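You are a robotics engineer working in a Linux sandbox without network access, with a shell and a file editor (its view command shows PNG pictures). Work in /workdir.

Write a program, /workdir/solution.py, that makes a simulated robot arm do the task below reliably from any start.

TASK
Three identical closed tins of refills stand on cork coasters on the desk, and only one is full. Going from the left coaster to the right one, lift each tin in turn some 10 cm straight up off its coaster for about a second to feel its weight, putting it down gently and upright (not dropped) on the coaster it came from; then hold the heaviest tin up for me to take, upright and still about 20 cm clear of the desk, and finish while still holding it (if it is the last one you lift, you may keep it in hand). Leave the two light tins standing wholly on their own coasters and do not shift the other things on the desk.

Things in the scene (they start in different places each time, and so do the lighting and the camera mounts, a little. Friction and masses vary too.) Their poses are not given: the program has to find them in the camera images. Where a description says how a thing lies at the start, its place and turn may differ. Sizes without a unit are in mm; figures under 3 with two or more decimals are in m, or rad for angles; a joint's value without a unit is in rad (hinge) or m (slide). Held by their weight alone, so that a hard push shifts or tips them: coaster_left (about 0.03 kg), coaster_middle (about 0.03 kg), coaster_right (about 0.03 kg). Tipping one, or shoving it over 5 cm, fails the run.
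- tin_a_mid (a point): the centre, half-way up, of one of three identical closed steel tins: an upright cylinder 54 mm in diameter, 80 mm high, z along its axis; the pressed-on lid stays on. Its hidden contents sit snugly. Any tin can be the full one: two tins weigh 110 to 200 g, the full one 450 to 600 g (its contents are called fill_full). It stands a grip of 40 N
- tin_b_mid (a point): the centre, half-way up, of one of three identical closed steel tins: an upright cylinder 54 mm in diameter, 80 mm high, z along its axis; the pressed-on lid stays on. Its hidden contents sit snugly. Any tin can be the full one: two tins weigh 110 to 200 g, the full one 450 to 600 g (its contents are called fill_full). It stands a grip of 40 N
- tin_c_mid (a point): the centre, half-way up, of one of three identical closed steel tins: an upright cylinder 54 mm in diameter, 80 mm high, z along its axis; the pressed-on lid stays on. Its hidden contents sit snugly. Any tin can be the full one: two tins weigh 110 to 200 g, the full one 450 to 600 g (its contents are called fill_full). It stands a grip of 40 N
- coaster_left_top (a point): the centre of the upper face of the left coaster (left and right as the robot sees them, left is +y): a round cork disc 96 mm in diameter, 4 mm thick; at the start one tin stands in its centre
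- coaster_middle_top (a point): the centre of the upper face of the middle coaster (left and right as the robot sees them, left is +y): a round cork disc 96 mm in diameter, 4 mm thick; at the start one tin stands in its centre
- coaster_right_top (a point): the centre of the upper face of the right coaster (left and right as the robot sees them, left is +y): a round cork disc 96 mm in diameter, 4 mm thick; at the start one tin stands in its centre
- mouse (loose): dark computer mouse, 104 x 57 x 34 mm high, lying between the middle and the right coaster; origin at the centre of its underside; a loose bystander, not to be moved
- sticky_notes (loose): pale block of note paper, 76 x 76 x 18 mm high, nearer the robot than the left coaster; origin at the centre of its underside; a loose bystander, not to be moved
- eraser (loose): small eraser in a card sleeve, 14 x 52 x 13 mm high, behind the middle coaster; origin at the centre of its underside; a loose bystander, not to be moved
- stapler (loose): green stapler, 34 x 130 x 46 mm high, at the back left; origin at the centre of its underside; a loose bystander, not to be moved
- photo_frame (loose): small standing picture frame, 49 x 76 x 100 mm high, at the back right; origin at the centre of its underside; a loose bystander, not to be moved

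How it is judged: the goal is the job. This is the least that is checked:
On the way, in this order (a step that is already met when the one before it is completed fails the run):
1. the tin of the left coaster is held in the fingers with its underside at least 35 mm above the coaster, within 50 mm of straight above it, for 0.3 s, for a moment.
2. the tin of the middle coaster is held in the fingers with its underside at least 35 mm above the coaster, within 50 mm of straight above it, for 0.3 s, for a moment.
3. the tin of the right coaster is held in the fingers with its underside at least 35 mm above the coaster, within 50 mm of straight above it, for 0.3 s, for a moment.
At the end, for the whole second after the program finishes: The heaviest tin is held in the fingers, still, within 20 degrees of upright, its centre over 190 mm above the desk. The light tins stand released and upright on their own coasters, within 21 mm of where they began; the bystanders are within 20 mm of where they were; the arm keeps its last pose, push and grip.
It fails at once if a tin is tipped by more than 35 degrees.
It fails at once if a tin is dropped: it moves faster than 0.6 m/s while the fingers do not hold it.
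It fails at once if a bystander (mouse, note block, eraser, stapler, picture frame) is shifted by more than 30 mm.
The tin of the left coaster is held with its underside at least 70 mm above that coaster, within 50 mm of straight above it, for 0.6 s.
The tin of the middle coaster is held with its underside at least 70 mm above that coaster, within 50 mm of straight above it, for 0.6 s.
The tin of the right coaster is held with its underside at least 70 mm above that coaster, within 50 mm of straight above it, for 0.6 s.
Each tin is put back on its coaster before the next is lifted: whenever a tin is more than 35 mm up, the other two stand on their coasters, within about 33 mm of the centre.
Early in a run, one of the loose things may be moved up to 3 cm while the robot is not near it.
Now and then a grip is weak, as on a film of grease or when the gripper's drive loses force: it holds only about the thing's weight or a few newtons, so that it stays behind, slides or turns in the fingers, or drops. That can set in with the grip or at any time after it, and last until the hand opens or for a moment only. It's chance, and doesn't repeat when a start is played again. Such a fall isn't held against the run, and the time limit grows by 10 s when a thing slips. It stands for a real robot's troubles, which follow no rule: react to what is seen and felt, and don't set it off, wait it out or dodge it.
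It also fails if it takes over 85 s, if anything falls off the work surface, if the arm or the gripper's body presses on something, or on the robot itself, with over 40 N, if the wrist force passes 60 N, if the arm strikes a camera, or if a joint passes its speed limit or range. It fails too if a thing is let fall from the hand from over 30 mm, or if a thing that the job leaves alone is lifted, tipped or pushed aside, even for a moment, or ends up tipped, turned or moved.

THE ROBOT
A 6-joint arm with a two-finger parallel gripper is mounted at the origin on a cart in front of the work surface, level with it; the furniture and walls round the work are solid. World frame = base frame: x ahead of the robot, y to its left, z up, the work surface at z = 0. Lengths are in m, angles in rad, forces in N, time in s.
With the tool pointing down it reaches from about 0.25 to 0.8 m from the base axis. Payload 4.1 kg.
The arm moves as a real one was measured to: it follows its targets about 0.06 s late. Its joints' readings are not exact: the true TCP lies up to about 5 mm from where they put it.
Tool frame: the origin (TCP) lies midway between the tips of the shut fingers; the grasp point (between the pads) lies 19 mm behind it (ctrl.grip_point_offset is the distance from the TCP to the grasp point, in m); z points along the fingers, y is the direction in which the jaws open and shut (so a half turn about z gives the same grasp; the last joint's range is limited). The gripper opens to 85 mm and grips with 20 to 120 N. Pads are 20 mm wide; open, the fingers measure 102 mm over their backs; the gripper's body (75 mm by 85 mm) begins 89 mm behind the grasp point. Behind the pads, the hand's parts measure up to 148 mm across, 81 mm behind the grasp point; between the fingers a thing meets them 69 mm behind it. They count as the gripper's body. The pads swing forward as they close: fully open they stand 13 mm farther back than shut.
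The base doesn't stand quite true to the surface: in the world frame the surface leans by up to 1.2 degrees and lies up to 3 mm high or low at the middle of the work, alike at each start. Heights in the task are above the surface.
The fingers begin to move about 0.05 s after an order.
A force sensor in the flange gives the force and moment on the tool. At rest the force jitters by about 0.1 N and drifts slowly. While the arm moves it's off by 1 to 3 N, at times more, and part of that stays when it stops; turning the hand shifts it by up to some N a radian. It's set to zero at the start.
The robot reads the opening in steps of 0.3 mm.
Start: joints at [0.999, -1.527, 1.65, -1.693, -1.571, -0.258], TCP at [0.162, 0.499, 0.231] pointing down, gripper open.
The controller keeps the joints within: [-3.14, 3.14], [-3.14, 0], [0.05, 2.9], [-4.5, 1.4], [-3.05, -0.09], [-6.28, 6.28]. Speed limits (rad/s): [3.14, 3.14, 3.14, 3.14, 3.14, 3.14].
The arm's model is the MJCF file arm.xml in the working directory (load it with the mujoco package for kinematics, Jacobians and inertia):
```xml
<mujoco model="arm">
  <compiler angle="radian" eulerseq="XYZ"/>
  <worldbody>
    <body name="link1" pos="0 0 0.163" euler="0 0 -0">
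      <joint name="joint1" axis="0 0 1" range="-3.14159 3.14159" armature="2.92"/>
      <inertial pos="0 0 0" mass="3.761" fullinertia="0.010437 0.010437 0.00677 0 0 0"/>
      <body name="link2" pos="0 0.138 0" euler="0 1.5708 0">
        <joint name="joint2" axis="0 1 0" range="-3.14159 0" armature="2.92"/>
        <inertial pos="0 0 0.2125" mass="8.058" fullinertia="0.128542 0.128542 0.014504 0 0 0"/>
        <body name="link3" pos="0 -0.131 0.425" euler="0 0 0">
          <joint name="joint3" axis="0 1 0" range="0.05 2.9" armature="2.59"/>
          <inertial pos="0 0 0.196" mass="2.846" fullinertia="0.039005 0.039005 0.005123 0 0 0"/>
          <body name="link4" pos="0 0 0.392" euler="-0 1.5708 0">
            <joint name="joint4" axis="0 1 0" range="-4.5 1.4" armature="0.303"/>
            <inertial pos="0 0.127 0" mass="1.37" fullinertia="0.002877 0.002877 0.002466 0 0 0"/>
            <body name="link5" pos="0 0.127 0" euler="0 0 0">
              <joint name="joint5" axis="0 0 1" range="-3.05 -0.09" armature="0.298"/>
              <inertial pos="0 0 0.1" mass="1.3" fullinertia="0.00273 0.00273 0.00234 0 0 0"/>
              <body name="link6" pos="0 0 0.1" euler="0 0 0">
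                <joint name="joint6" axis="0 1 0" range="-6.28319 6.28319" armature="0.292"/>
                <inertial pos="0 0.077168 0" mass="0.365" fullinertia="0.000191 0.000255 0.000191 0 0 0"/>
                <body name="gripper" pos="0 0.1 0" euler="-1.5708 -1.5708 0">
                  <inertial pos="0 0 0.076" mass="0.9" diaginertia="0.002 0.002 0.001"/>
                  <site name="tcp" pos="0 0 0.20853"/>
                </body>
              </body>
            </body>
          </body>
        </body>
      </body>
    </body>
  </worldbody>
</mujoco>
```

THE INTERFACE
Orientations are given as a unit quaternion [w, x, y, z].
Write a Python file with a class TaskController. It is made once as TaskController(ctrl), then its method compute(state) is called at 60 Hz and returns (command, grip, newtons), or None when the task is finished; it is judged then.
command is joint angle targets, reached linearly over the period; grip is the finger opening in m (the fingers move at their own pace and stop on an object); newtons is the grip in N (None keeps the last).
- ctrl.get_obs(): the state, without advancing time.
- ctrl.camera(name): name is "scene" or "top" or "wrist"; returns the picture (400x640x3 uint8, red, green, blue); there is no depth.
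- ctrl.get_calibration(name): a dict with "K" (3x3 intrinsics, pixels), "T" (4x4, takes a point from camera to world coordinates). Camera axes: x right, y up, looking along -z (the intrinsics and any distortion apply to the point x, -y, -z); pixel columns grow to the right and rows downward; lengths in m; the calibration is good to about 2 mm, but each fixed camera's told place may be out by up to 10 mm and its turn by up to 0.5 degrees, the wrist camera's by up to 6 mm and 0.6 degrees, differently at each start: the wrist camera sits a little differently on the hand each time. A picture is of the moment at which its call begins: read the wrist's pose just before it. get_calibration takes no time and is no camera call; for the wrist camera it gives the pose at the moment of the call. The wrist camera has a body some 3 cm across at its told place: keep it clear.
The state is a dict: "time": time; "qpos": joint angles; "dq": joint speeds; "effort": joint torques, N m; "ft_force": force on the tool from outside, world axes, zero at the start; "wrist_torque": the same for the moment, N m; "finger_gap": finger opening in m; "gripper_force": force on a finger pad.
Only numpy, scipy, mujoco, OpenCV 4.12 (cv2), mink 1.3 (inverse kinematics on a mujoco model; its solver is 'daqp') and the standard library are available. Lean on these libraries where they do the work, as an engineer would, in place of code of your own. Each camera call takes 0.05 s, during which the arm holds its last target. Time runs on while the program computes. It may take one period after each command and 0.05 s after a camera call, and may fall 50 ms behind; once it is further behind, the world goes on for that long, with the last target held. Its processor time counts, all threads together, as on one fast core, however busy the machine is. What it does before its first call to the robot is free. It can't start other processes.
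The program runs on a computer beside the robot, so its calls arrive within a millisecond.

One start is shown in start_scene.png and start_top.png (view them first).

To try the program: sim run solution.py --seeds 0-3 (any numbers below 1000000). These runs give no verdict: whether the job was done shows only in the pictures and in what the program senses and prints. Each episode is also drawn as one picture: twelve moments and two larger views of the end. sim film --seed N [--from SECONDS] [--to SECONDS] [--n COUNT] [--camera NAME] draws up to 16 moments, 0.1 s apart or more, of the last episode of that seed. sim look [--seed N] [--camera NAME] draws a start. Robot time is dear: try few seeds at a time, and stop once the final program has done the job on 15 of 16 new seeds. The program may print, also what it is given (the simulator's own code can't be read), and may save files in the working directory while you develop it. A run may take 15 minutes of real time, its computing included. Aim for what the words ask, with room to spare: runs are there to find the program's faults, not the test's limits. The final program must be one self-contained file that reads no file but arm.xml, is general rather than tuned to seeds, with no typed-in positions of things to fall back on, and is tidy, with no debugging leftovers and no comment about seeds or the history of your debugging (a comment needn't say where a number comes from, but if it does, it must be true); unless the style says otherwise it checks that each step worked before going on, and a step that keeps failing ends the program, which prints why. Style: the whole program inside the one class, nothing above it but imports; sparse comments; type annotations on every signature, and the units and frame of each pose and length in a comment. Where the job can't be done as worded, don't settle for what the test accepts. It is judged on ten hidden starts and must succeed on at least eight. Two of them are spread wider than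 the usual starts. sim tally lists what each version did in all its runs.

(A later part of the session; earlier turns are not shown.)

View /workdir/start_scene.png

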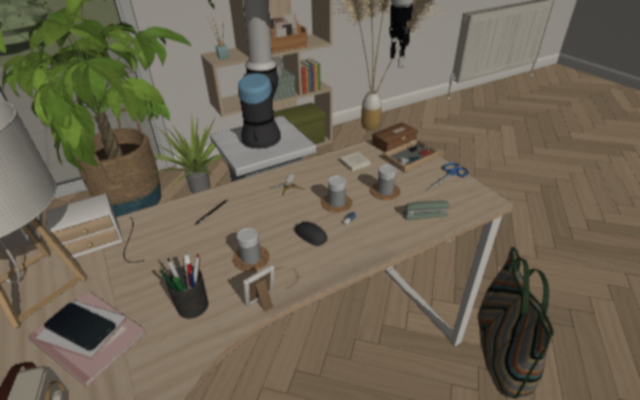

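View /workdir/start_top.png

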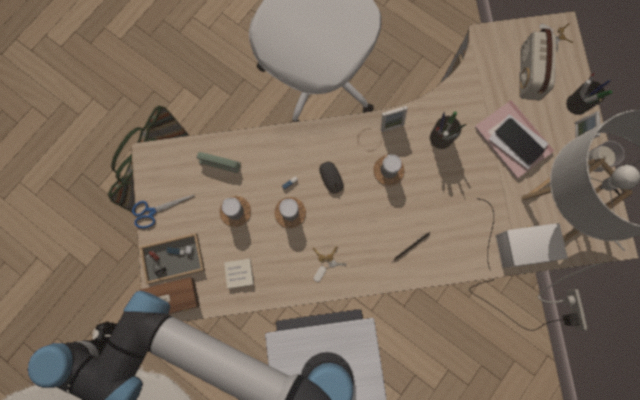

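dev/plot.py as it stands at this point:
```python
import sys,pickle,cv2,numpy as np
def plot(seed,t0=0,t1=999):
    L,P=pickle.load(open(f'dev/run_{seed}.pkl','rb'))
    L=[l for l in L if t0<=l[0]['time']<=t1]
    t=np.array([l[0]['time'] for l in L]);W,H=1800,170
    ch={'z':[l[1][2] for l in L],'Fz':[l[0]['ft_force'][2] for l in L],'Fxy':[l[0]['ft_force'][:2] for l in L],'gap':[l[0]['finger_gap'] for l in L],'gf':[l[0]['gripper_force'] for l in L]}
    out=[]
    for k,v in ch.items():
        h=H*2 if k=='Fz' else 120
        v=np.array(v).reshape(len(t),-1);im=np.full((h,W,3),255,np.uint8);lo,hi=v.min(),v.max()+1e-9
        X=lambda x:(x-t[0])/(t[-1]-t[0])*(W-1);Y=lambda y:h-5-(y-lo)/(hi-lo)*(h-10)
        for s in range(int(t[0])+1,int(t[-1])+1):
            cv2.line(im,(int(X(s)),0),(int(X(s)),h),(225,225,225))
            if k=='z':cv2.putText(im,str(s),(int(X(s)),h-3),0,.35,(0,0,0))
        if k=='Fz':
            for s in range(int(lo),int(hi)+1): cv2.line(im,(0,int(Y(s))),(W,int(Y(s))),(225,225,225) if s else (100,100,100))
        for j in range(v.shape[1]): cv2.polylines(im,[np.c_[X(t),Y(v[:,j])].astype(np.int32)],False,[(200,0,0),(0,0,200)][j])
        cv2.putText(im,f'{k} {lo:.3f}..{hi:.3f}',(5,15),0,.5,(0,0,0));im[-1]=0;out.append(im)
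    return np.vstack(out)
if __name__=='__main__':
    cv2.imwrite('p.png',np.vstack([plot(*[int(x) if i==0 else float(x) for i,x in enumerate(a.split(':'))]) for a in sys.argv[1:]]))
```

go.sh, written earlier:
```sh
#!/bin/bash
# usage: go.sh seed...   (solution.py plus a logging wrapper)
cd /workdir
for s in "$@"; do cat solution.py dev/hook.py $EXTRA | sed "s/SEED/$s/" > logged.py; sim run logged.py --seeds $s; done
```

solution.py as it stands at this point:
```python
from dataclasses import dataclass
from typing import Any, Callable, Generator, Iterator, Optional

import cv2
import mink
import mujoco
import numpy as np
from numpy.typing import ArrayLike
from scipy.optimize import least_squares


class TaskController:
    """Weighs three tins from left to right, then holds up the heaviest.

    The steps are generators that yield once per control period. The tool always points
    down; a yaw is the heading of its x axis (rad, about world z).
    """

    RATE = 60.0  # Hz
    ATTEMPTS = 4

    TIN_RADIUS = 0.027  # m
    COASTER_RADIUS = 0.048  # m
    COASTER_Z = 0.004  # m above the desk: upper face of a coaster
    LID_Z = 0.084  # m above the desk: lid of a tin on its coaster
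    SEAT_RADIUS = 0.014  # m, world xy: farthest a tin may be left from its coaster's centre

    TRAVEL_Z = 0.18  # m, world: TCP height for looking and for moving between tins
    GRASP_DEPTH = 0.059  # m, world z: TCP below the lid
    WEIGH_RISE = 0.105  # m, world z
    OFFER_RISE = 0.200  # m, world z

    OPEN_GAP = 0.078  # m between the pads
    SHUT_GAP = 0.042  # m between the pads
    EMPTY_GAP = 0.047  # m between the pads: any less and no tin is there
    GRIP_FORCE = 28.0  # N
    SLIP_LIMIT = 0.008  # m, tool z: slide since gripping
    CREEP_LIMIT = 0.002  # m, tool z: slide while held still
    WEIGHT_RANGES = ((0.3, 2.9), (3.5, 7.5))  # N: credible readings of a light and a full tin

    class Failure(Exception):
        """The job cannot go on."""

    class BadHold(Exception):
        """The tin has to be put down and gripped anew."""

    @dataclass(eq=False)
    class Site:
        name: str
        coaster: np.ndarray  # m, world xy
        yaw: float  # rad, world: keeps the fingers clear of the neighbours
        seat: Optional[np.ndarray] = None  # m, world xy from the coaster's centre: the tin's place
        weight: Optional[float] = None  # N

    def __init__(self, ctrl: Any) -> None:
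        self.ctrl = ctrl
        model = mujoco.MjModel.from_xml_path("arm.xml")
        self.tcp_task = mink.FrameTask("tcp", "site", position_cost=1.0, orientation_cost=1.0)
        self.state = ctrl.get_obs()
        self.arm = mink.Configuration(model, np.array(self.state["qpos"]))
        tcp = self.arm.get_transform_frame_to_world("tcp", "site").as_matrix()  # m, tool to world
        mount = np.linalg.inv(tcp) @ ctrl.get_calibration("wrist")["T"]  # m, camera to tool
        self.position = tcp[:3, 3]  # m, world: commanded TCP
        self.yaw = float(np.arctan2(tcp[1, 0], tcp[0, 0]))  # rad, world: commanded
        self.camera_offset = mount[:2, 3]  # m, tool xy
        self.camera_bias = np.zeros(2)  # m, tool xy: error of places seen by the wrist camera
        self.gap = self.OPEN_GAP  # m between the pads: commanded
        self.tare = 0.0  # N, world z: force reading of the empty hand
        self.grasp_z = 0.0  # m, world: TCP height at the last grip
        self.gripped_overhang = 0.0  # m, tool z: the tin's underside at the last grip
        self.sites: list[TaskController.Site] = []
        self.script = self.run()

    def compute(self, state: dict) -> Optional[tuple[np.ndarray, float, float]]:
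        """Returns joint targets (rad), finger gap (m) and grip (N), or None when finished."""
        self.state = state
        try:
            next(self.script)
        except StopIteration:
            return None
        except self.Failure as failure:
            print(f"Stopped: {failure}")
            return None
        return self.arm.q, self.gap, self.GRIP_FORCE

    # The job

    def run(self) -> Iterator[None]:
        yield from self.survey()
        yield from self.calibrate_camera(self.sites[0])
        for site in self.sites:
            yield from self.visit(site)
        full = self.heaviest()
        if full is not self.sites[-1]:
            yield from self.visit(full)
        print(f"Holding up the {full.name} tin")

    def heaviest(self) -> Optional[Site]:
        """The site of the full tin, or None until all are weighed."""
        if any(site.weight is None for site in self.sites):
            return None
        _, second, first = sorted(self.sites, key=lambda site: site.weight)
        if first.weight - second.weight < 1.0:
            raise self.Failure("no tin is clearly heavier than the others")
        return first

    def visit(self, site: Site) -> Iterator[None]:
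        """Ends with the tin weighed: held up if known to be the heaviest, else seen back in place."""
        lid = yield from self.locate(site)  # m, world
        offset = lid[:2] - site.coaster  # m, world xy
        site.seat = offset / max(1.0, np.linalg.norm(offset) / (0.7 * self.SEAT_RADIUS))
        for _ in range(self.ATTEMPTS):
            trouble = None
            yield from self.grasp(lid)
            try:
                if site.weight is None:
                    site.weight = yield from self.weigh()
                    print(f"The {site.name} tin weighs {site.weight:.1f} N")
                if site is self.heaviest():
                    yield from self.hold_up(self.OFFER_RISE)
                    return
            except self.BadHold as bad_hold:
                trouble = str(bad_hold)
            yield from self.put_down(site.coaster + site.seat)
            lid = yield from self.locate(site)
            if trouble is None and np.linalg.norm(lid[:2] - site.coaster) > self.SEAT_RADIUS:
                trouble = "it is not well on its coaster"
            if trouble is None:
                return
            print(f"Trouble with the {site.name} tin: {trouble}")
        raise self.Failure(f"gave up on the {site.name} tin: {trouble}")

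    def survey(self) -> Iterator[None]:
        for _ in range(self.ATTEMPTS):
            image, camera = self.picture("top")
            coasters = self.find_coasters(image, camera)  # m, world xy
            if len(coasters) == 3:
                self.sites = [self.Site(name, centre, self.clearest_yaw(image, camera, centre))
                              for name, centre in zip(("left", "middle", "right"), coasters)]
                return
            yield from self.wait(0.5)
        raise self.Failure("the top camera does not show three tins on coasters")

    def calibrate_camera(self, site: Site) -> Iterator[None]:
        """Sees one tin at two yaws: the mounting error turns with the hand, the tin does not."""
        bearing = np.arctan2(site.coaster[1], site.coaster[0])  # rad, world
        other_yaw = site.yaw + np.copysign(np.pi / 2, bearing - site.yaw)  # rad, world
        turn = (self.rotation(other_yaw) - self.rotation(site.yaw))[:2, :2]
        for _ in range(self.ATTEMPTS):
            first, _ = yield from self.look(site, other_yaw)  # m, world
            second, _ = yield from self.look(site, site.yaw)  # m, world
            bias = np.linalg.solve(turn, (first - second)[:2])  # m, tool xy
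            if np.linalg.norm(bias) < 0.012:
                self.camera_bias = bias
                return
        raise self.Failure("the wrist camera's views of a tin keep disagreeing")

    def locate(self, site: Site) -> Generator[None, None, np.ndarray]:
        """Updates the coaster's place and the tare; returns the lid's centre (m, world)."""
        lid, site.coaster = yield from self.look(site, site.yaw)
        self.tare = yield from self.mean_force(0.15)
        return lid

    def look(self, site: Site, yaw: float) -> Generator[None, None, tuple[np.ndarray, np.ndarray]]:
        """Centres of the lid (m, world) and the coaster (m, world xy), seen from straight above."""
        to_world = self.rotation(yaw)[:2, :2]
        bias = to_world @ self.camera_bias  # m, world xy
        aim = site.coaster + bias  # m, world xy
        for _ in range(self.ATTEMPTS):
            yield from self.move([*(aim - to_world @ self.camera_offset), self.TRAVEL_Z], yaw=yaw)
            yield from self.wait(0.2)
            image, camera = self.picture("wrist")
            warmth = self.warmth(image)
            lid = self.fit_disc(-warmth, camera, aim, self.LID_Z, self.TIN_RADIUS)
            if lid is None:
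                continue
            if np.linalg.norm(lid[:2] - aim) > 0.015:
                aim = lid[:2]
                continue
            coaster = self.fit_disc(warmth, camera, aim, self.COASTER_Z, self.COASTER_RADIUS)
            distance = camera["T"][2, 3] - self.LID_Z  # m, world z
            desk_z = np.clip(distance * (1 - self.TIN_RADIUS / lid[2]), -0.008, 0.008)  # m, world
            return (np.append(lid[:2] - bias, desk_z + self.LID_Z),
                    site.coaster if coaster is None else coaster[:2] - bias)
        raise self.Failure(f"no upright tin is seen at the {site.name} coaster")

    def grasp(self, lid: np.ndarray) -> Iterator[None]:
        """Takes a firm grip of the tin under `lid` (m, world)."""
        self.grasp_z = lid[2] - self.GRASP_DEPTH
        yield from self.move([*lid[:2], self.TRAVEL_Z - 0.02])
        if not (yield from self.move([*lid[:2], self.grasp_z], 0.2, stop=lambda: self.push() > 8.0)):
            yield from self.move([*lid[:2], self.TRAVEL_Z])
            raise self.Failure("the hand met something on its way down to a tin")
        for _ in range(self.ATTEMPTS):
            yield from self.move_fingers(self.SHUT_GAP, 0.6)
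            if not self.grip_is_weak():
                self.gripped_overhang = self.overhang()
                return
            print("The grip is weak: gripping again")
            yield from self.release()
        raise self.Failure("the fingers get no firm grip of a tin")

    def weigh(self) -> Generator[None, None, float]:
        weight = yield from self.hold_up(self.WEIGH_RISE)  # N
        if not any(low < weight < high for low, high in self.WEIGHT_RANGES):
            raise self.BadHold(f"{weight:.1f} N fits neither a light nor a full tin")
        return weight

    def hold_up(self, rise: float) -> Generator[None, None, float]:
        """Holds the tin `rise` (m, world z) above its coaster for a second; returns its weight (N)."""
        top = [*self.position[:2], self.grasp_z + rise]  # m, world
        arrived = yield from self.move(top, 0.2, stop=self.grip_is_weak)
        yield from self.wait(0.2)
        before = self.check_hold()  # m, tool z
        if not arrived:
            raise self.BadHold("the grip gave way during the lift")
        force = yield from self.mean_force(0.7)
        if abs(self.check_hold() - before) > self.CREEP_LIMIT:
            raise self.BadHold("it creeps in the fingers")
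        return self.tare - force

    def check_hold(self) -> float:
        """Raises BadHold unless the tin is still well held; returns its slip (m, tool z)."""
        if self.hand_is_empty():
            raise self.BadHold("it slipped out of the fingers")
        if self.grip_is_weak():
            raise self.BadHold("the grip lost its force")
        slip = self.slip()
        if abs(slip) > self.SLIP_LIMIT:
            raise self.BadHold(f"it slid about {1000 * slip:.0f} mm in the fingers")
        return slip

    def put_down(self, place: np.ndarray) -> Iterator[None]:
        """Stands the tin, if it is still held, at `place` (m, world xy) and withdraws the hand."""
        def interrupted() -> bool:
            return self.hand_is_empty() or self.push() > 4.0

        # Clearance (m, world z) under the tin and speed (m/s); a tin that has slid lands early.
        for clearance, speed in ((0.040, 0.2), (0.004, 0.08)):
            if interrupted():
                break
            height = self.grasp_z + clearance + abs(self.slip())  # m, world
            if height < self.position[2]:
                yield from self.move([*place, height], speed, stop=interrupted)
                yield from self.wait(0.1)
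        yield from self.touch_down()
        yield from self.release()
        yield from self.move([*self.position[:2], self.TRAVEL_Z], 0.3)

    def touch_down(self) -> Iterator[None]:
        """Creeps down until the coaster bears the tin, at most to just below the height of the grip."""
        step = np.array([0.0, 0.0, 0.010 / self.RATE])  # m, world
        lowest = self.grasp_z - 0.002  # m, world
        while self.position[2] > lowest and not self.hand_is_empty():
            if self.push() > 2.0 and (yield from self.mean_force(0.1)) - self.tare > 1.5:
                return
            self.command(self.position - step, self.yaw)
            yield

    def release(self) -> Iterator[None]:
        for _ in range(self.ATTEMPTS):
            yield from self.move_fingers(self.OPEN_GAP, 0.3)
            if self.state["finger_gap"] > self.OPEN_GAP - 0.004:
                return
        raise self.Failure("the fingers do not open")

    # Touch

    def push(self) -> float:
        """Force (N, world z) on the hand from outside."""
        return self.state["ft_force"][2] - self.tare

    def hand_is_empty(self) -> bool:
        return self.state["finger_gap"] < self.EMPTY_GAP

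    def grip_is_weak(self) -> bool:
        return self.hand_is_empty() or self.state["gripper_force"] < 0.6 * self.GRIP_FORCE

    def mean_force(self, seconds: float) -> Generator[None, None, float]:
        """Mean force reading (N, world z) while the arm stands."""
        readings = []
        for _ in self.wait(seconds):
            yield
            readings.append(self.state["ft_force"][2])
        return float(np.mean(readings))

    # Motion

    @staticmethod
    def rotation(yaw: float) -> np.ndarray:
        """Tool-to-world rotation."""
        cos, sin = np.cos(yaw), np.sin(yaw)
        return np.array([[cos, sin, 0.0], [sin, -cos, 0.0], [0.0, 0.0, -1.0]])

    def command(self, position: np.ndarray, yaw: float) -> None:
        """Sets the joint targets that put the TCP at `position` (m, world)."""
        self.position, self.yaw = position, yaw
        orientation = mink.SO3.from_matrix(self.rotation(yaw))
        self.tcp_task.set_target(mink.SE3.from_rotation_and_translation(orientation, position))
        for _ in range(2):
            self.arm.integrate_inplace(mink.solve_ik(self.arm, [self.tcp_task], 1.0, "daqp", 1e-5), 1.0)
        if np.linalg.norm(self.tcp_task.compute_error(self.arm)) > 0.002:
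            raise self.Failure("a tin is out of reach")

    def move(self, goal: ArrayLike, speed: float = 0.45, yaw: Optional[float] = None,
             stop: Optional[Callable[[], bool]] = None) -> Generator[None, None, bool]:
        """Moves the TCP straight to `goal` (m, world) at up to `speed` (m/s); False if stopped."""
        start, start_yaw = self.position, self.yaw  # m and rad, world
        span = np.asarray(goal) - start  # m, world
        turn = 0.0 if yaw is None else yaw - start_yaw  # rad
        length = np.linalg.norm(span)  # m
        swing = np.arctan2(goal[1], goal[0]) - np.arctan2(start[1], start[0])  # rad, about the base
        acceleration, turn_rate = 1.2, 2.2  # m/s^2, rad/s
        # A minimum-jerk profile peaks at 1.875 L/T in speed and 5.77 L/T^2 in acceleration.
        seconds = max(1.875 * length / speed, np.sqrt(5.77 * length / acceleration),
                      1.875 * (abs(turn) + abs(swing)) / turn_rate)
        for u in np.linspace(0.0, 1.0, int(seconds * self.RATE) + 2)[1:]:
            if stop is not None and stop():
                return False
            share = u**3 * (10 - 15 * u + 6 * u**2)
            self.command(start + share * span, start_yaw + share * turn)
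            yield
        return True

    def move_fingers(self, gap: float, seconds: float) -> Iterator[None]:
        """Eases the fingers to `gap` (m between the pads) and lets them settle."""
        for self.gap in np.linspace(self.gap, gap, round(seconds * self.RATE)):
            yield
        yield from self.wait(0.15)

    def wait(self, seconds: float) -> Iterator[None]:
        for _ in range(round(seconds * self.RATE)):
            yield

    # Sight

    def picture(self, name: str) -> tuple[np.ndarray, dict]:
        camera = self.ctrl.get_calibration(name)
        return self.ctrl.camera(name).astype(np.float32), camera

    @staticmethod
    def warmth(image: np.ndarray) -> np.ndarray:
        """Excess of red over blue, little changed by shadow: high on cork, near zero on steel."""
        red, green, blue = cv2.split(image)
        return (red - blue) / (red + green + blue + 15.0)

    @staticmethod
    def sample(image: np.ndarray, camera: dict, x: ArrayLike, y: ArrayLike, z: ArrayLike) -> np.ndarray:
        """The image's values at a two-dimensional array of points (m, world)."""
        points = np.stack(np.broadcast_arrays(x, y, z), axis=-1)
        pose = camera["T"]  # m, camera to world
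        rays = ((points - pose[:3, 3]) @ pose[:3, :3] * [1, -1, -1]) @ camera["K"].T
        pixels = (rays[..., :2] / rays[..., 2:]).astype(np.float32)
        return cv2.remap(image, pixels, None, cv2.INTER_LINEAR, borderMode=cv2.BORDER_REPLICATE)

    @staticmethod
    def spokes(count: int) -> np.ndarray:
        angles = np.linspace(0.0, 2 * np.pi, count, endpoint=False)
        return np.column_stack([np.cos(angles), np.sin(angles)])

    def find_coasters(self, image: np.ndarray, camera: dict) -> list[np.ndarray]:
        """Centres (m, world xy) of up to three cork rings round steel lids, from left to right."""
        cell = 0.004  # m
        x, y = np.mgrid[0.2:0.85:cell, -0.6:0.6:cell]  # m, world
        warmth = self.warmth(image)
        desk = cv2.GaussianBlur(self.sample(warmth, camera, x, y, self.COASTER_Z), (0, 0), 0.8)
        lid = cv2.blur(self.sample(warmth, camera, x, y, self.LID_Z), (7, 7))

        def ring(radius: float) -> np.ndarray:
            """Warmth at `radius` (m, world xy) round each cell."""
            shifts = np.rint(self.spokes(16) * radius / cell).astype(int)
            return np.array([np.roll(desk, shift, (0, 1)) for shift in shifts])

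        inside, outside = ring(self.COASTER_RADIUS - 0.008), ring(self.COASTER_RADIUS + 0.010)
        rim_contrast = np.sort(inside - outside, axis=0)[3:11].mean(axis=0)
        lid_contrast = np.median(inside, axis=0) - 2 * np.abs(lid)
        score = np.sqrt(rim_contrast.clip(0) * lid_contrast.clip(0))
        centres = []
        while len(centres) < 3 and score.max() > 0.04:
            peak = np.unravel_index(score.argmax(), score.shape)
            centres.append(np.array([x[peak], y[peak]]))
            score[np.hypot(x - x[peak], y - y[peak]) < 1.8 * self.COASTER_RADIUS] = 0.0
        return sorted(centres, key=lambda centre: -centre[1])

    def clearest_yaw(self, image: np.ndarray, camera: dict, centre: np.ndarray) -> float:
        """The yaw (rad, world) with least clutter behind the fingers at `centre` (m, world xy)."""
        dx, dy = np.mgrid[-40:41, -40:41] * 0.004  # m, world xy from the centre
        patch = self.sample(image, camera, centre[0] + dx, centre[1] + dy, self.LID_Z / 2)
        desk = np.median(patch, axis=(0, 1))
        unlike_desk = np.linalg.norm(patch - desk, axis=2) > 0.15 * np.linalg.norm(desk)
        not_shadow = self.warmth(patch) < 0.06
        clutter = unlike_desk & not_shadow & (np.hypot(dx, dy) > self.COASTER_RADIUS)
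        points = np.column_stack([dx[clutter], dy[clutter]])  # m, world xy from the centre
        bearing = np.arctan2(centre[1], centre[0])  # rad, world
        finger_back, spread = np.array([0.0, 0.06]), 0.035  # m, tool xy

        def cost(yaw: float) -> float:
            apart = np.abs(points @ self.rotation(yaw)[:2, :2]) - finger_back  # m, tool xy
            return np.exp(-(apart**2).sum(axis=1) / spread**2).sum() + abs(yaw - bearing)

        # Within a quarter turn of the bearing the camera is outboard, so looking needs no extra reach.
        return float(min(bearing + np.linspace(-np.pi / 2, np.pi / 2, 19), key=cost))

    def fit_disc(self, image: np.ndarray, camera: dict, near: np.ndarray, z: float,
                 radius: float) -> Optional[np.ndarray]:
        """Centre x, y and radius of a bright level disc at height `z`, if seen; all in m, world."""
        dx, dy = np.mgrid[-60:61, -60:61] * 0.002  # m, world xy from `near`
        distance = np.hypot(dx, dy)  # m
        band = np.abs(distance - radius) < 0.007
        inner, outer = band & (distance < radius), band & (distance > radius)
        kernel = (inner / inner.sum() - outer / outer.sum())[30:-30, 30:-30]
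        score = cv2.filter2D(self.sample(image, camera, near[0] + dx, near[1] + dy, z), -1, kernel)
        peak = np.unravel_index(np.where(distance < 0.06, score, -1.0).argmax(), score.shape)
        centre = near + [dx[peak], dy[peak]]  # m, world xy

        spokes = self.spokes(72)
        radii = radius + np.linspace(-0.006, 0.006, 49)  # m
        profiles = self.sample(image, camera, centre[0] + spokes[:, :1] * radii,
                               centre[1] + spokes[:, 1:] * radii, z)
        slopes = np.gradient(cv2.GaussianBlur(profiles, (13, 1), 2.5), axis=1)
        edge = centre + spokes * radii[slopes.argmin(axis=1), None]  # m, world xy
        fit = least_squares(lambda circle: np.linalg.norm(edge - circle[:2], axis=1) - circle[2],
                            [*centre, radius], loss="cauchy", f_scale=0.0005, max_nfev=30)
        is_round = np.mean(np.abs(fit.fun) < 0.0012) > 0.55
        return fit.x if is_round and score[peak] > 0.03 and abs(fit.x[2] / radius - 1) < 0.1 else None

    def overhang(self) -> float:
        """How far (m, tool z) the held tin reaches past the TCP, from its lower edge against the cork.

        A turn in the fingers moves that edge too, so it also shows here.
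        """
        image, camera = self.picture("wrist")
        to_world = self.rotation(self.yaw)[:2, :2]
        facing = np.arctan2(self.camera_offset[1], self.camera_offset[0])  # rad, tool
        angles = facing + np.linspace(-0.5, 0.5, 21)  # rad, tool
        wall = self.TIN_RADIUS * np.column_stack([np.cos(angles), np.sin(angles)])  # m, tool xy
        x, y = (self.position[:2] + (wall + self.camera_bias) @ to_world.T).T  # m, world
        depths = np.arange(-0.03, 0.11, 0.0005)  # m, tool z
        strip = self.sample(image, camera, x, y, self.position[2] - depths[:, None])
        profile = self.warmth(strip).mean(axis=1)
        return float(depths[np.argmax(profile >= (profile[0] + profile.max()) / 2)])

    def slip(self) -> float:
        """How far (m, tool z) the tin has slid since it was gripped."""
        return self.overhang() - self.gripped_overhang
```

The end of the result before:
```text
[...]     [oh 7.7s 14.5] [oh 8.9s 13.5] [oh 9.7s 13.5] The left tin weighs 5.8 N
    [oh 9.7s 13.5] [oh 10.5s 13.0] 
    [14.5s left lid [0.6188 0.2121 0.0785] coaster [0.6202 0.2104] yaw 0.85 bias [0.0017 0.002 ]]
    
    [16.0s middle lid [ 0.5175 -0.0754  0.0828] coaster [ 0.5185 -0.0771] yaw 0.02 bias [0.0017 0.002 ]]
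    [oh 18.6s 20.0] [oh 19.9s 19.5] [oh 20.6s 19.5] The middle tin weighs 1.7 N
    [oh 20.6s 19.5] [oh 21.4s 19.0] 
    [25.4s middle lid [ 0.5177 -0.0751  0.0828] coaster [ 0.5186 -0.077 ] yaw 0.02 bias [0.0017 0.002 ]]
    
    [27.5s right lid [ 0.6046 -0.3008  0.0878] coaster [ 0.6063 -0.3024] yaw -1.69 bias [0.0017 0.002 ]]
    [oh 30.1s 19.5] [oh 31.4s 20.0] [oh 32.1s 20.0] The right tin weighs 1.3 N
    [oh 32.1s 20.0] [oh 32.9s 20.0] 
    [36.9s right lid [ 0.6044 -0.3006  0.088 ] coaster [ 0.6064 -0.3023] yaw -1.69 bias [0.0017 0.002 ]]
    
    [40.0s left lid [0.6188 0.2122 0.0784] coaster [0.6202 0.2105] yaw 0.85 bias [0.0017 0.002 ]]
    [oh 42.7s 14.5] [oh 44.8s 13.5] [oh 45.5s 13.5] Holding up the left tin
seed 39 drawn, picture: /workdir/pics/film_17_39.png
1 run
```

```bash
cd /workdir; python3 - <<'E'
s=open('solution.py').read()
def rep(a,b):
    global s
    assert s.count(a)==1,a
    s=s.replace(a,b)
rep("""    WEIGHT_RANGES = ((0.3, 2.9), (3.5, 7.5))  # N: credible readings of a light and a full tin
""","""    LIGHT_BELOW, FULL_ABOVE = 3.0, 3.5  # N: a weight in between is measured again
""")
rep("""        mount = np.linalg.inv(tcp) @""","""        self.mount = np.linalg.inv(tcp) @""")
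rep("= mount[:2, 3]","= self.mount[:2, 3]")
rep("""        self.grasp_z = 0.0 ""","""        self.last_touch = 0.0  # s: when the pads last pressed on something
        self.grasp_z = 0.0 """)
rep("""        self.state = state
        try:""","""        self.state = state
        if state["gripper_force"] > 0.05:
            self.last_touch = state["time"]
        try:""")
rep("""            yield from self.grasp(lid)
            try:
""","""            try:
                yield from self.grasp(lid)
""")
rep("""                    yield from self.hold_up(self.OFFER_RISE)
""","""                    yield from self.offer()
""")
rep("""            yield from self.move([*lid[:2], self.TRAVEL_Z])
            raise self.Failure("the hand met something on its way down to a tin")""","""            raise self.BadHold("the hand met something on its way down")""")
rep("""raise self.Failure("the fingers get no firm grip of a tin")""","""raise self.BadHold("the fingers get no firm grip of it")""")
rep("""        if not any(low < weight < high for low, high in self.WEIGHT_RANGES):""","""        if self.LIGHT_BELOW < weight < self.FULL_ABOVE:""")
rep("""        return weight

""","""        return weight

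    def offer(self) -> Iterator[None]:
        weight = yield from self.hold_up(self.OFFER_RISE)  # N
        if weight < self.LIGHT_BELOW:
            raise self.BadHold(f"at {weight:.1f} N it no longer feels full")

""")
rep("""        arrived = yield from self.move(top, 0.2, stop=self.grip_is_weak)
        yield from self.wait(0.2)
        before = self.check_hold()  # m, tool z
        if not arrived:
            raise self.BadHold("the grip gave way during the lift")
        force = yield from self.mean_force(0.7)
        if abs(self.check_hold() - before) > self.CREEP_LIMIT:
""","""        yield from self.watch_grip(self.move(top, 0.18))
        yield from self.watch_grip(self.wait(0.2))
        before = self.checked_slip()  # m, tool z
        force = yield from self.watch_grip(self.mean_force(0.7))
        if abs(self.checked_slip() - before) > self.CREEP_LIMIT:
""")
rep('''    def check_hold(self) -> float:
        """Raises BadHold unless the tin is still well held; returns its slip (m, tool z)."""
        if self.hand_is_empty():
            raise self.BadHold("it slipped out of the fingers")
        if self.grip_is_weak():
            raise self.BadHold("the grip lost its force")
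''','''    def watch_grip(self, step: Iterator[None]) -> Generator[None, None, Any]:
        """Runs `step` and returns its result, but breaks off as soon as the grip gives way."""
        while not self.grip_is_weak():
            try:
                yield next(step)
            except StopIteration as finished:
                return finished.value
        raise self.BadHold("the grip gave way")

    def checked_slip(self) -> float:
        """The tin's slip (m, tool z); raises BadHold if it is too much."""
''')
rep("(0.004, 0.08)","(0.004, 0.045)")
rep("""        return self.state["finger_gap"] < self.EMPTY_GAP
""","""        return self.state["finger_gap"] < self.EMPTY_GAP or self.state["time"] - self.last_touch > 0.15
""")
rep("""        to_world = self.rotation(self.yaw)[:2, :2]
        facing""","""        facing""")
rep("""        x, y = (self.position[:2] + (wall + self.camera_bias) @ to_world.T).T  # m, world
""","""        x, y = (wall + self.camera_bias).T  # m, tool
""")
rep("self.sample(image, camera, x, y, self.position[2] - depths[:, None])",'self.sample(image, {**camera, "T": self.mount}, x, y, depths[:, None])')
rep('''array of points (m, world)."""''','''array of points (m, frame of the camera's pose)."""''')
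rep('''camera["T"]  # m, camera to world''','''camera["T"]  # m, camera to world or to tool''')
open('solution.py','w').write(s)
E
cat > dev/fault.py <<'E'

_B2=TaskController
class TaskController(_B2):
    _n=0; _mode=None; _pd=0; _t=None
    def hold_up(self, rise):
        self._n+=1
        self._mode={1:('behind',.06),3:('behind',.028)}.get(self._n)
        if rise>.15 and self._t is None: self._mode=('drop',)
        return (yield from super().hold_up(rise))
    def put_down(self, place):
        self._pd+=1
        if self._pd==4: place=place+[.017,-.017]
        yield from super().put_down(place)
    def compute(self, state):
        loose=False
        if self._mode and self._mode[0]=='behind':
            loose=self.position[2]-self.grasp_z<self._mode[1]
            state=dict(state,gripper_force=28.)
            if self.position[2]-self.grasp_z>self._mode[1]+.025: self._mode=None
        if self._mode and self._mode[0]=='drop' and self.position[2]-self.grasp_z>.1999:
            self._t=self._t or state['time']
            loose=state['time']-self._t<.2; state=dict(state,gripper_force=28.)
            if not loose: self._mode=None
        r=super().compute(state)
        return r if r is None or not loose else (r[0],.0565,r[2])
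E
EXTRA=dev/fault.py dev/go.sh 24; python3 dev/plot.py 24; cp $(ls -t pics/film_*_24.png | head -1) f.png
```

View /workdir/p.png

```text
seed 24: ran (57.2 s, 0.08 s of it while the program computed)
  peaks (forces smoothed over 0.04 s; joint_speed as a share of its limit): {'wrist_N': 9.35, 'joint_speed': 0.68}
  printed:
    
    [6.2s left lid [0.5678 0.1649 0.0772] coaster [0.5694 0.1637] yaw 0.31 bias [ 0.0055 -0.0057]]
    [oh 8.9s 13.5] 
    [11.8s left lid [0.5679 0.1653 0.0775] coaster [0.5693 0.1638] yaw 0.31 bias [ 0.0055 -0.0057]]
    Trouble with the left tin: the grip gave way
    [oh 14.5s 13.5] [oh 15.8s 15.5] [oh 16.6s 15.5] The left tin weighs 2.4 N
    [oh 16.6s 15.5] [oh 17.4s 15.0] 
    [22.1s left lid [0.5677 0.1655 0.0777] coaster [0.5693 0.1638] yaw 0.31 bias [ 0.0055 -0.0057]]
    
    [24.1s middle lid [ 0.6106 -0.0202  0.0811] coaster [ 0.612  -0.0215] yaw 0.52 bias [ 0.0055 -0.0057]]
    [oh 26.7s 13.5] [oh 28.1s 46.0] [oh 28.1s 46.0] [oh 28.7s 45.5] 
    [33.2s middle lid [ 0.6107 -0.0201  0.0813] coaster [ 0.612  -0.0215] yaw 0.52 bias [ 0.0055 -0.0057]]
    Trouble with the middle tin: it slid about 33 mm in the fingers
    [oh 35.9s 14.0] [oh 37.2s 14.5] [oh 38.0s 14.5] The middle tin weighs 1.6 N
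    [oh 38.0s 14.5] [oh 38.8s 15.0] 
    [44.0s middle lid [ 0.6277 -0.037   0.0812] coaster [ 0.6117 -0.0217] yaw 0.52 bias [ 0.0055 -0.0057]]
    Trouble with the middle tin: it is not well on its coaster
    [oh 46.7s 13.0] 
    [49.9s middle lid [ 0.6279 -0.0369  0.081 ] coaster [ 0.6117 -0.0217] yaw 0.52 bias [ 0.0055 -0.0057]]
    Trouble with the middle tin: it is not well on its coaster
    [oh 52.6s 12.5] 
    [55.8s middle lid [ 0.6281 -0.0368  0.0811] coaster [ 0.6117 -0.0217] yaw 0.52 bias [ 0.0055 -0.0057]]
    Trouble with the middle tin: it is not well on its coaster
    Stopped: gave up on the middle tin: it is not well on its coaster
seed 24 drawn, picture: /workdir/pics/film_18_24.png
1 run
```

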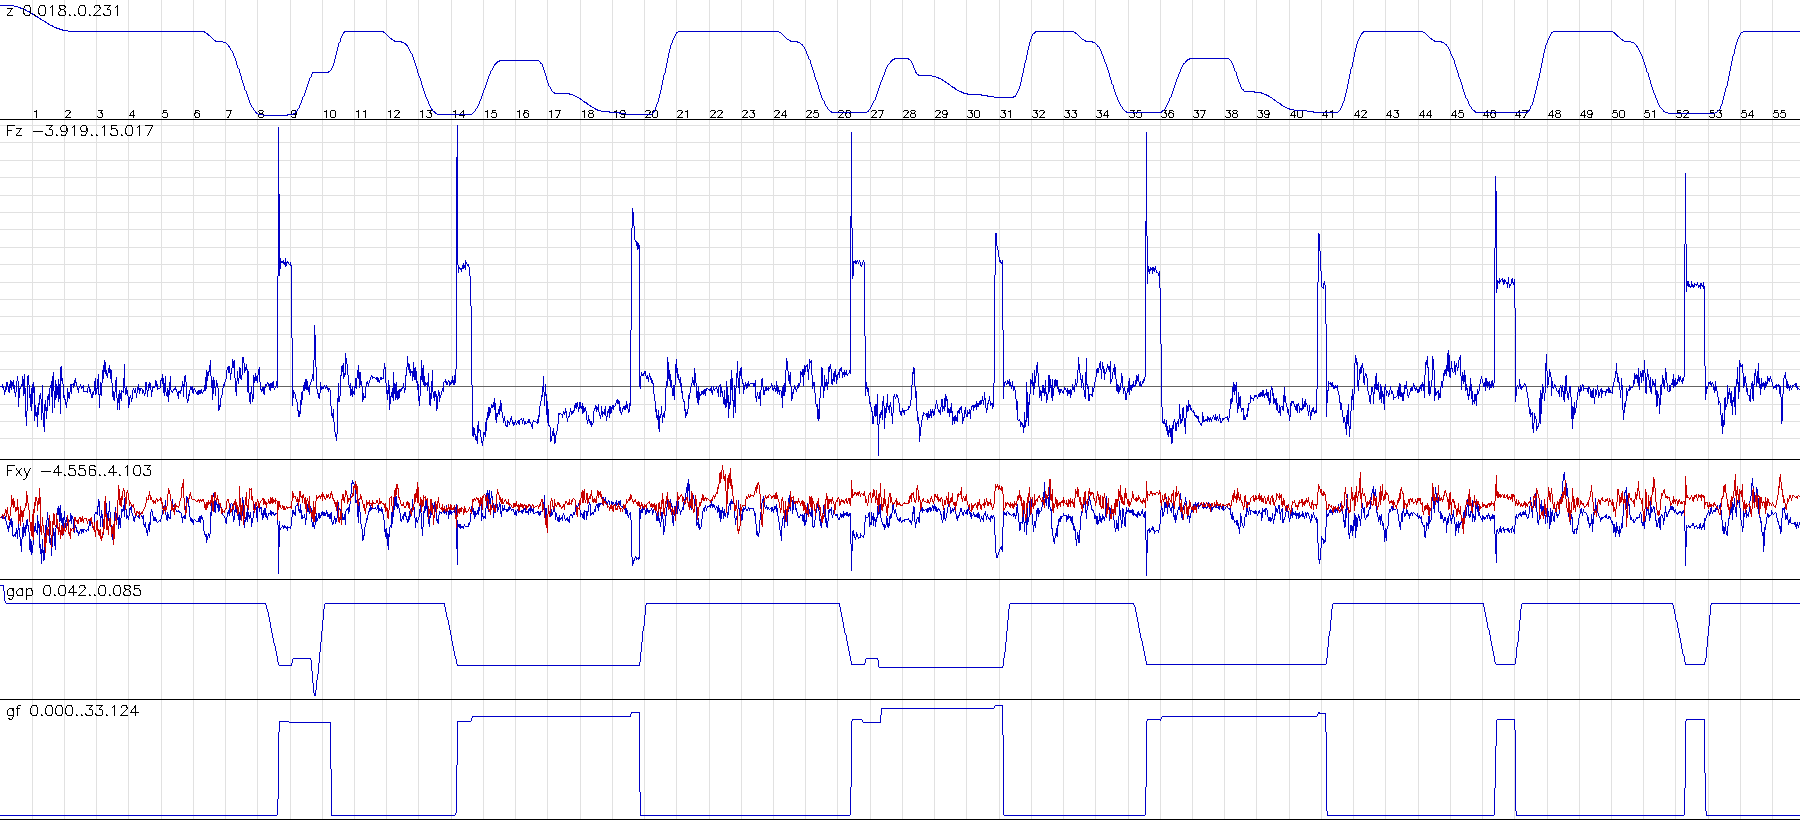

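```bash
cd /workdir; python3 - <<'E'
s=open('solution.py').read()
def rep(a,b):
    global s
    assert s.count(a)==1,a
    s=s.replace(a,b)
rep("""weighs {site.weight:.1f} N")
""","""weighs {site.weight:.1f} N")
                elif site is not self.heaviest():
                    yield from self.hold_up(self.RESEAT_RISE)
""")
rep("""    WEIGH_RISE =""","""    RESEAT_RISE = 0.020  # m, world z
    WEIGH_RISE =""")
rep("ATTEMPTS = 4","ATTEMPTS = 5")
open('solution.py','w').write(s)
E
sed -i "s/{1:('behind',.06),3:('behind',.028)}/{1:('behind',.045)}/; s/_pd==4/_pd==3/" dev/fault.py
EXTRA=dev/fault.py dev/go.sh 24; python3 dev/plot.py 24; cp $(ls -t pics/film_*_24.png | head -1) f.png
```

View /workdir/f.png

```text
seed 24: ran (60.09 s, 0.07 s of it while the program computed)
  peaks (forces smoothed over 0.04 s; joint_speed as a share of its limit): {'wrist_N': 9.35, 'joint_speed': 0.68}
  printed:
    
    [6.2s left lid [0.5678 0.1649 0.0772] coaster [0.5694 0.1637] yaw 0.31 bias [ 0.0055 -0.0057]]
    [oh 8.9s 13.5] [oh 10.3s 65.5] [oh 10.3s 65.5] [oh 10.8s 66.0] 
    [15.4s left lid [0.5682 0.1654 0.0775] coaster [0.5693 0.1638] yaw 0.31 bias [ 0.0055 -0.0057]]
    Trouble with the left tin: it slid about 52 mm in the fingers
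    [oh 18.1s 13.5] [oh 19.4s 15.0] [oh 20.2s 15.0] The left tin weighs 1.7 N
    [oh 20.2s 15.0] [oh 21.0s 14.5] 
    [25.7s left lid [0.5676 0.1655 0.0776] coaster [0.5693 0.1638] yaw 0.31 bias [ 0.0055 -0.0057]]
    
    [27.6s middle lid [ 0.6106 -0.0202  0.0812] coaster [ 0.612  -0.0215] yaw 0.52 bias [ 0.0055 -0.0057]]
    [oh 30.3s 13.5] [oh 31.6s 14.5] [oh 32.4s 14.5] The middle tin weighs 2.1 N
    [oh 32.4s 14.5] [oh 33.2s 14.5] 
    [38.5s middle lid [ 0.6277 -0.037   0.0811] coaster [ 0.6117 -0.0217] yaw 0.52 bias [ 0.0055 -0.0057]]
    Trouble with the middle tin: it is not well on its coaster
    [oh 41.1s 13.0] [oh 41.7s 14.0] [oh 42.5s 14.0] [oh 42.5s 14.0] [oh 42.5s 14.0] 
    [47.0s middle lid [ 0.6104 -0.0203  0.0813] coaster [ 0.6119 -0.0215] yaw 0.52 bias [ 0.0055 -0.0057]]
    
    [49.7s right lid [ 0.4985 -0.2542  0.0843] coaster [ 0.5003 -0.2563] yaw -1.33 bias [ 0.0055 -0.0057]]
    [oh 52.3s 18.5] [oh 53.7s 19.5] [oh 54.4s 19.5] The right tin weighs 5.6 N
    [oh 55.7s -15.0] Stopped: no upright tin is seen at the right coaster
seed 24 drawn, picture: /workdir/pics/film_19_24.png
1 run
```

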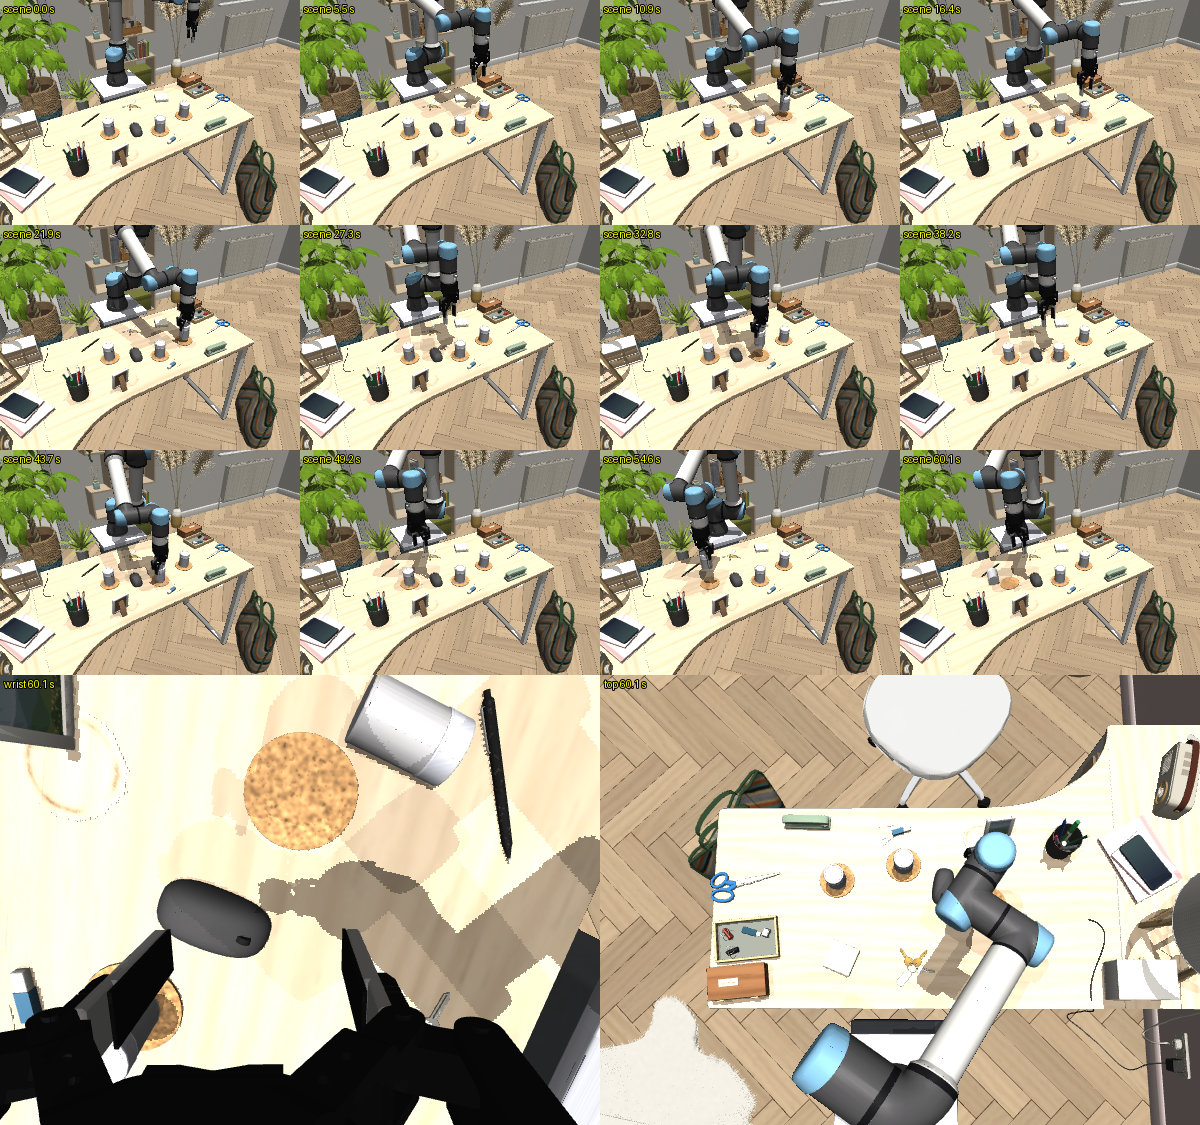

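```bash
cd /workdir; python3 - <<'E'
s=open('solution.py').read()
a="""        for self.gap in np.linspace(self.gap, gap, round(seconds * self.RATE)):
"""
assert a in s
s=s.replace(a,"""        for target in np.linspace(self.gap, gap, round(seconds * self.RATE)):
            self.gap = float(target)
""")
open('solution.py','w').write(s)
E
sed -n 80,275p solution.py; sim run solution.py --seeds 1000-1003
```

```text
            self.last_touch = state["time"]
        try:
            next(self.script)
        except StopIteration:
            return None
        except self.Failure as failure:
            print(f"Stopped: {failure}")
            return None
        return self.arm.q, self.gap, self.GRIP_FORCE

    # The job

    def run(self) -> Iterator[None]:
        yield from self.survey()
        yield from self.calibrate_camera(self.sites[0])
        for site in self.sites:
            yield from self.visit(site)
        full = self.heaviest()
        if full is not self.sites[-1]:
            yield from self.visit(full)
        print(f"Holding up the {full.name} tin")

    def heaviest(self) -> Optional[Site]:
        """The site of the full tin, or None until all are weighed."""
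        if any(site.weight is None for site in self.sites):
            return None
        _, second, first = sorted(self.sites, key=lambda site: site.weight)
        if first.weight - second.weight < 1.0:
            raise self.Failure("no tin is clearly heavier than the others")
        return first

    def visit(self, site: Site) -> Iterator[None]:
        """Ends with the tin weighed: held up if known to be the heaviest, else seen back in place."""
        lid = yield from self.locate(site)  # m, world
        offset = lid[:2] - site.coaster  # m, world xy
        site.seat = offset / max(1.0, np.linalg.norm(offset) / (0.7 * self.SEAT_RADIUS))
        for _ in range(self.ATTEMPTS):
            trouble = None
            try:
                yield from self.grasp(lid)
                if site.weight is None:
                    site.weight = yield from self.weigh()
                    print(f"The {site.name} tin weighs {site.weight:.1f} N")
                elif site is not self.heaviest():
                    yield from self.hold_up(self.RESEAT_RISE)
                if site is self.heaviest():
                    yield from self.offer()
                    return
            except self.BadHold as bad_hold:
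                trouble = str(bad_hold)
            yield from self.put_down(site.coaster + site.seat)
            lid = yield from self.locate(site)
            if trouble is None and np.linalg.norm(lid[:2] - site.coaster) > self.SEAT_RADIUS:
                trouble = "it is not well on its coaster"
            if trouble is None:
                return
            print(f"Trouble with the {site.name} tin: {trouble}")
        raise self.Failure(f"gave up on the {site.name} tin: {trouble}")

    def survey(self) -> Iterator[None]:
        for _ in range(self.ATTEMPTS):
            image, camera = self.picture("top")
            coasters = self.find_coasters(image, camera)  # m, world xy
            if len(coasters) == 3:
                self.sites = [self.Site(name, centre, self.clearest_yaw(image, camera, centre))
                              for name, centre in zip(("left", "middle", "right"), coasters)]
                return
            yield from self.wait(0.5)
        raise self.Failure("the top camera does not show three tins on coasters")

    def calibrate_camera(self, site: Site) -> Iterator[None]:
        """Sees one tin at two yaws: the mounting error turns with the hand, the tin does not."""
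        bearing = np.arctan2(site.coaster[1], site.coaster[0])  # rad, world
        other_yaw = site.yaw + np.copysign(np.pi / 2, bearing - site.yaw)  # rad, world
        turn = (self.rotation(other_yaw) - self.rotation(site.yaw))[:2, :2]
        for _ in range(self.ATTEMPTS):
            first, _ = yield from self.look(site, other_yaw)  # m, world
            second, _ = yield from self.look(site, site.yaw)  # m, world
            bias = np.linalg.solve(turn, (first - second)[:2])  # m, tool xy
            if np.linalg.norm(bias) < 0.012:
                self.camera_bias = bias
                return
        raise self.Failure("the wrist camera's views of a tin keep disagreeing")

    def locate(self, site: Site) -> Generator[None, None, np.ndarray]:
        """Updates the coaster's place and the tare; returns the lid's centre (m, world)."""
        lid, site.coaster = yield from self.look(site, site.yaw)
        self.tare = yield from self.mean_force(0.15)
        return lid

    def look(self, site: Site, yaw: float) -> Generator[None, None, tuple[np.ndarray, np.ndarray]]:
        """Centres of the lid (m, world) and the coaster (m, world xy), seen from straight above."""
        to_world = self.rotation(yaw)[:2, :2]
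        bias = to_world @ self.camera_bias  # m, world xy
        aim = site.coaster + bias  # m, world xy
        for _ in range(self.ATTEMPTS):
            yield from self.move([*(aim - to_world @ self.camera_offset), self.TRAVEL_Z], yaw=yaw)
            yield from self.wait(0.2)
            image, camera = self.picture("wrist")
            warmth = self.warmth(image)
            lid = self.fit_disc(-warmth, camera, aim, self.LID_Z, self.TIN_RADIUS)
            if lid is None:
                continue
            if np.linalg.norm(lid[:2] - aim) > 0.015:
                aim = lid[:2]
                continue
            coaster = self.fit_disc(warmth, camera, aim, self.COASTER_Z, self.COASTER_RADIUS)
            distance = camera["T"][2, 3] - self.LID_Z  # m, world z
            desk_z = np.clip(distance * (1 - self.TIN_RADIUS / lid[2]), -0.008, 0.008)  # m, world
            return (np.append(lid[:2] - bias, desk_z + self.LID_Z),
                    site.coaster if coaster is None else coaster[:2] - bias)
        raise self.Failure(f"no upright tin is seen at the {site.name} coaster")

    def grasp(self, lid: np.ndarray) -> Iterator[None]:
        """Takes a firm grip of the tin under `lid` (m, world)."""
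        self.grasp_z = lid[2] - self.GRASP_DEPTH
        yield from self.move([*lid[:2], self.TRAVEL_Z - 0.02])
        if not (yield from self.move([*lid[:2], self.grasp_z], 0.2, stop=lambda: self.push() > 8.0)):
            raise self.BadHold("the hand met something on its way down")
        for _ in range(self.ATTEMPTS):
            yield from self.move_fingers(self.SHUT_GAP, 0.6)
            if not self.grip_is_weak():
                self.gripped_overhang = self.overhang()
                return
            print("The grip is weak: gripping again")
            yield from self.release()
        raise self.BadHold("the fingers get no firm grip of it")

    def weigh(self) -> Generator[None, None, float]:
        weight = yield from self.hold_up(self.WEIGH_RISE)  # N
        if self.LIGHT_BELOW < weight < self.FULL_ABOVE:
            raise self.BadHold(f"{weight:.1f} N fits neither a light nor a full tin")
        return weight

    def offer(self) -> Iterator[None]:
        weight = yield from self.hold_up(self.OFFER_RISE)  # N
        if weight < self.LIGHT_BELOW:
            raise self.BadHold(f"at {weight:.1f} N it no longer feels full")

    def hold_up(self, rise: float) -> Generator[None, None, float]:
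        """Holds the tin `rise` (m, world z) above its coaster for a second; returns its weight (N)."""
        top = [*self.position[:2], self.grasp_z + rise]  # m, world
        yield from self.watch_grip(self.move(top, 0.18))
        yield from self.watch_grip(self.wait(0.2))
        before = self.checked_slip()  # m, tool z
        force = yield from self.watch_grip(self.mean_force(0.7))
        if abs(self.checked_slip() - before) > self.CREEP_LIMIT:
            raise self.BadHold("it creeps in the fingers")
        return self.tare - force

    def watch_grip(self, step: Iterator[None]) -> Generator[None, None, Any]:
        """Runs `step` and returns its result, but breaks off as soon as the grip gives way."""
        while not self.grip_is_weak():
            try:
                yield next(step)
            except StopIteration as finished:
                return finished.value
        raise self.BadHold("the grip gave way")

    def checked_slip(self) -> float:
        """The tin's slip (m, tool z); raises BadHold if it is too much."""
        slip = self.slip()
        if abs(slip) > self.SLIP_LIMIT:
            raise self.BadHold(f"it slid about {1000 * slip:.0f} mm in the fingers")
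        return slip

    def put_down(self, place: np.ndarray) -> Iterator[None]:
        """Stands the tin, if it is still held, at `place` (m, world xy) and withdraws the hand."""
        def interrupted() -> bool:
            return self.hand_is_empty() or self.push() > 4.0

        # Clearance (m, world z) under the tin and speed (m/s); a tin that has slid lands early.
        for clearance, speed in ((0.040, 0.2), (0.004, 0.045)):
            if interrupted():
                break
            height = self.grasp_z + clearance + abs(self.slip())  # m, world
            if height < self.position[2]:
                yield from self.move([*place, height], speed, stop=interrupted)
                yield from self.wait(0.1)
        yield from self.touch_down()
        yield from self.release()
        yield from self.move([*self.position[:2], self.TRAVEL_Z], 0.3)

    def touch_down(self) -> Iterator[None]:
        """Creeps down until the coaster bears the tin, at most to just below the height of the grip."""
        step = np.array([0.0, 0.0, 0.010 / self.RATE])  # m, world
        lowest = self.grasp_z - 0.002  # m, world
        while self.position[2] > lowest and not self.hand_is_empty():
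            if self.push() > 2.0 and (yield from self.mean_force(0.1)) - self.tare > 1.5:
                return
            self.command(self.position - step, self.yaw)
            yield

    def release(self) -> Iterator[None]:
        for _ in range(self.ATTEMPTS):
            yield from self.move_fingers(self.OPEN_GAP, 0.3)
seed 1000: ran (48.65 s)
  peaks (forces smoothed over 0.04 s; joint_speed as a share of its limit): {'wrist_N': 7.85, 'joint_speed': 0.69}
  printed:
    The left tin weighs 5.5 N
    The middle tin weighs 2.4 N
    The right tin weighs 1.6 N
    The grip is weak: gripping again
    Holding up the left tin
seed 1001: ran (47.43 s)
  peaks (forces smoothed over 0.04 s; joint_speed as a share of its limit): {'wrist_N': 10.3, 'joint_speed': 0.68}
  printed:
    The left tin weighs 1.2 N
    The middle tin weighs 5.2 N
    The right tin weighs 1.5 N
    Holding up the middle tin
seed 1002: ran (59.37 s)
  peaks (forces smoothed over 0.04 s; joint_speed as a share of its limit): {'wrist_N': 11.32, 'joint_speed': 0.68}
  printed:
    The left tin weighs 1.1 N
    The middle tin weighs 5.4 N
    The right tin weighs 2.0 N
    Trouble with the middle tin: it slid about 39 mm in the fingers
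    The grip is weak: gripping again
    Holding up the middle tin
seed 1003: ran (49.33 s)
  peaks (forces smoothed over 0.04 s; joint_speed as a share of its limit): {'wrist_N': 8.92, 'joint_speed': 0.68}
  printed:
    The left tin weighs 5.8 N
    The grip is weak: gripping again
    The middle tin weighs 1.0 N
    The right tin weighs 1.3 N
    Holding up the left tin
seed 1000 drawn, picture: /workdir/pics/film_23_1000.png
seed 1001 drawn, picture: /workdir/pics/film_23_1001.png
seed 1002 drawn, picture: /workdir/pics/film_23_1002.png
seed 1003 drawn, picture: /workdir/pics/film_23_1003.png
4 run
```

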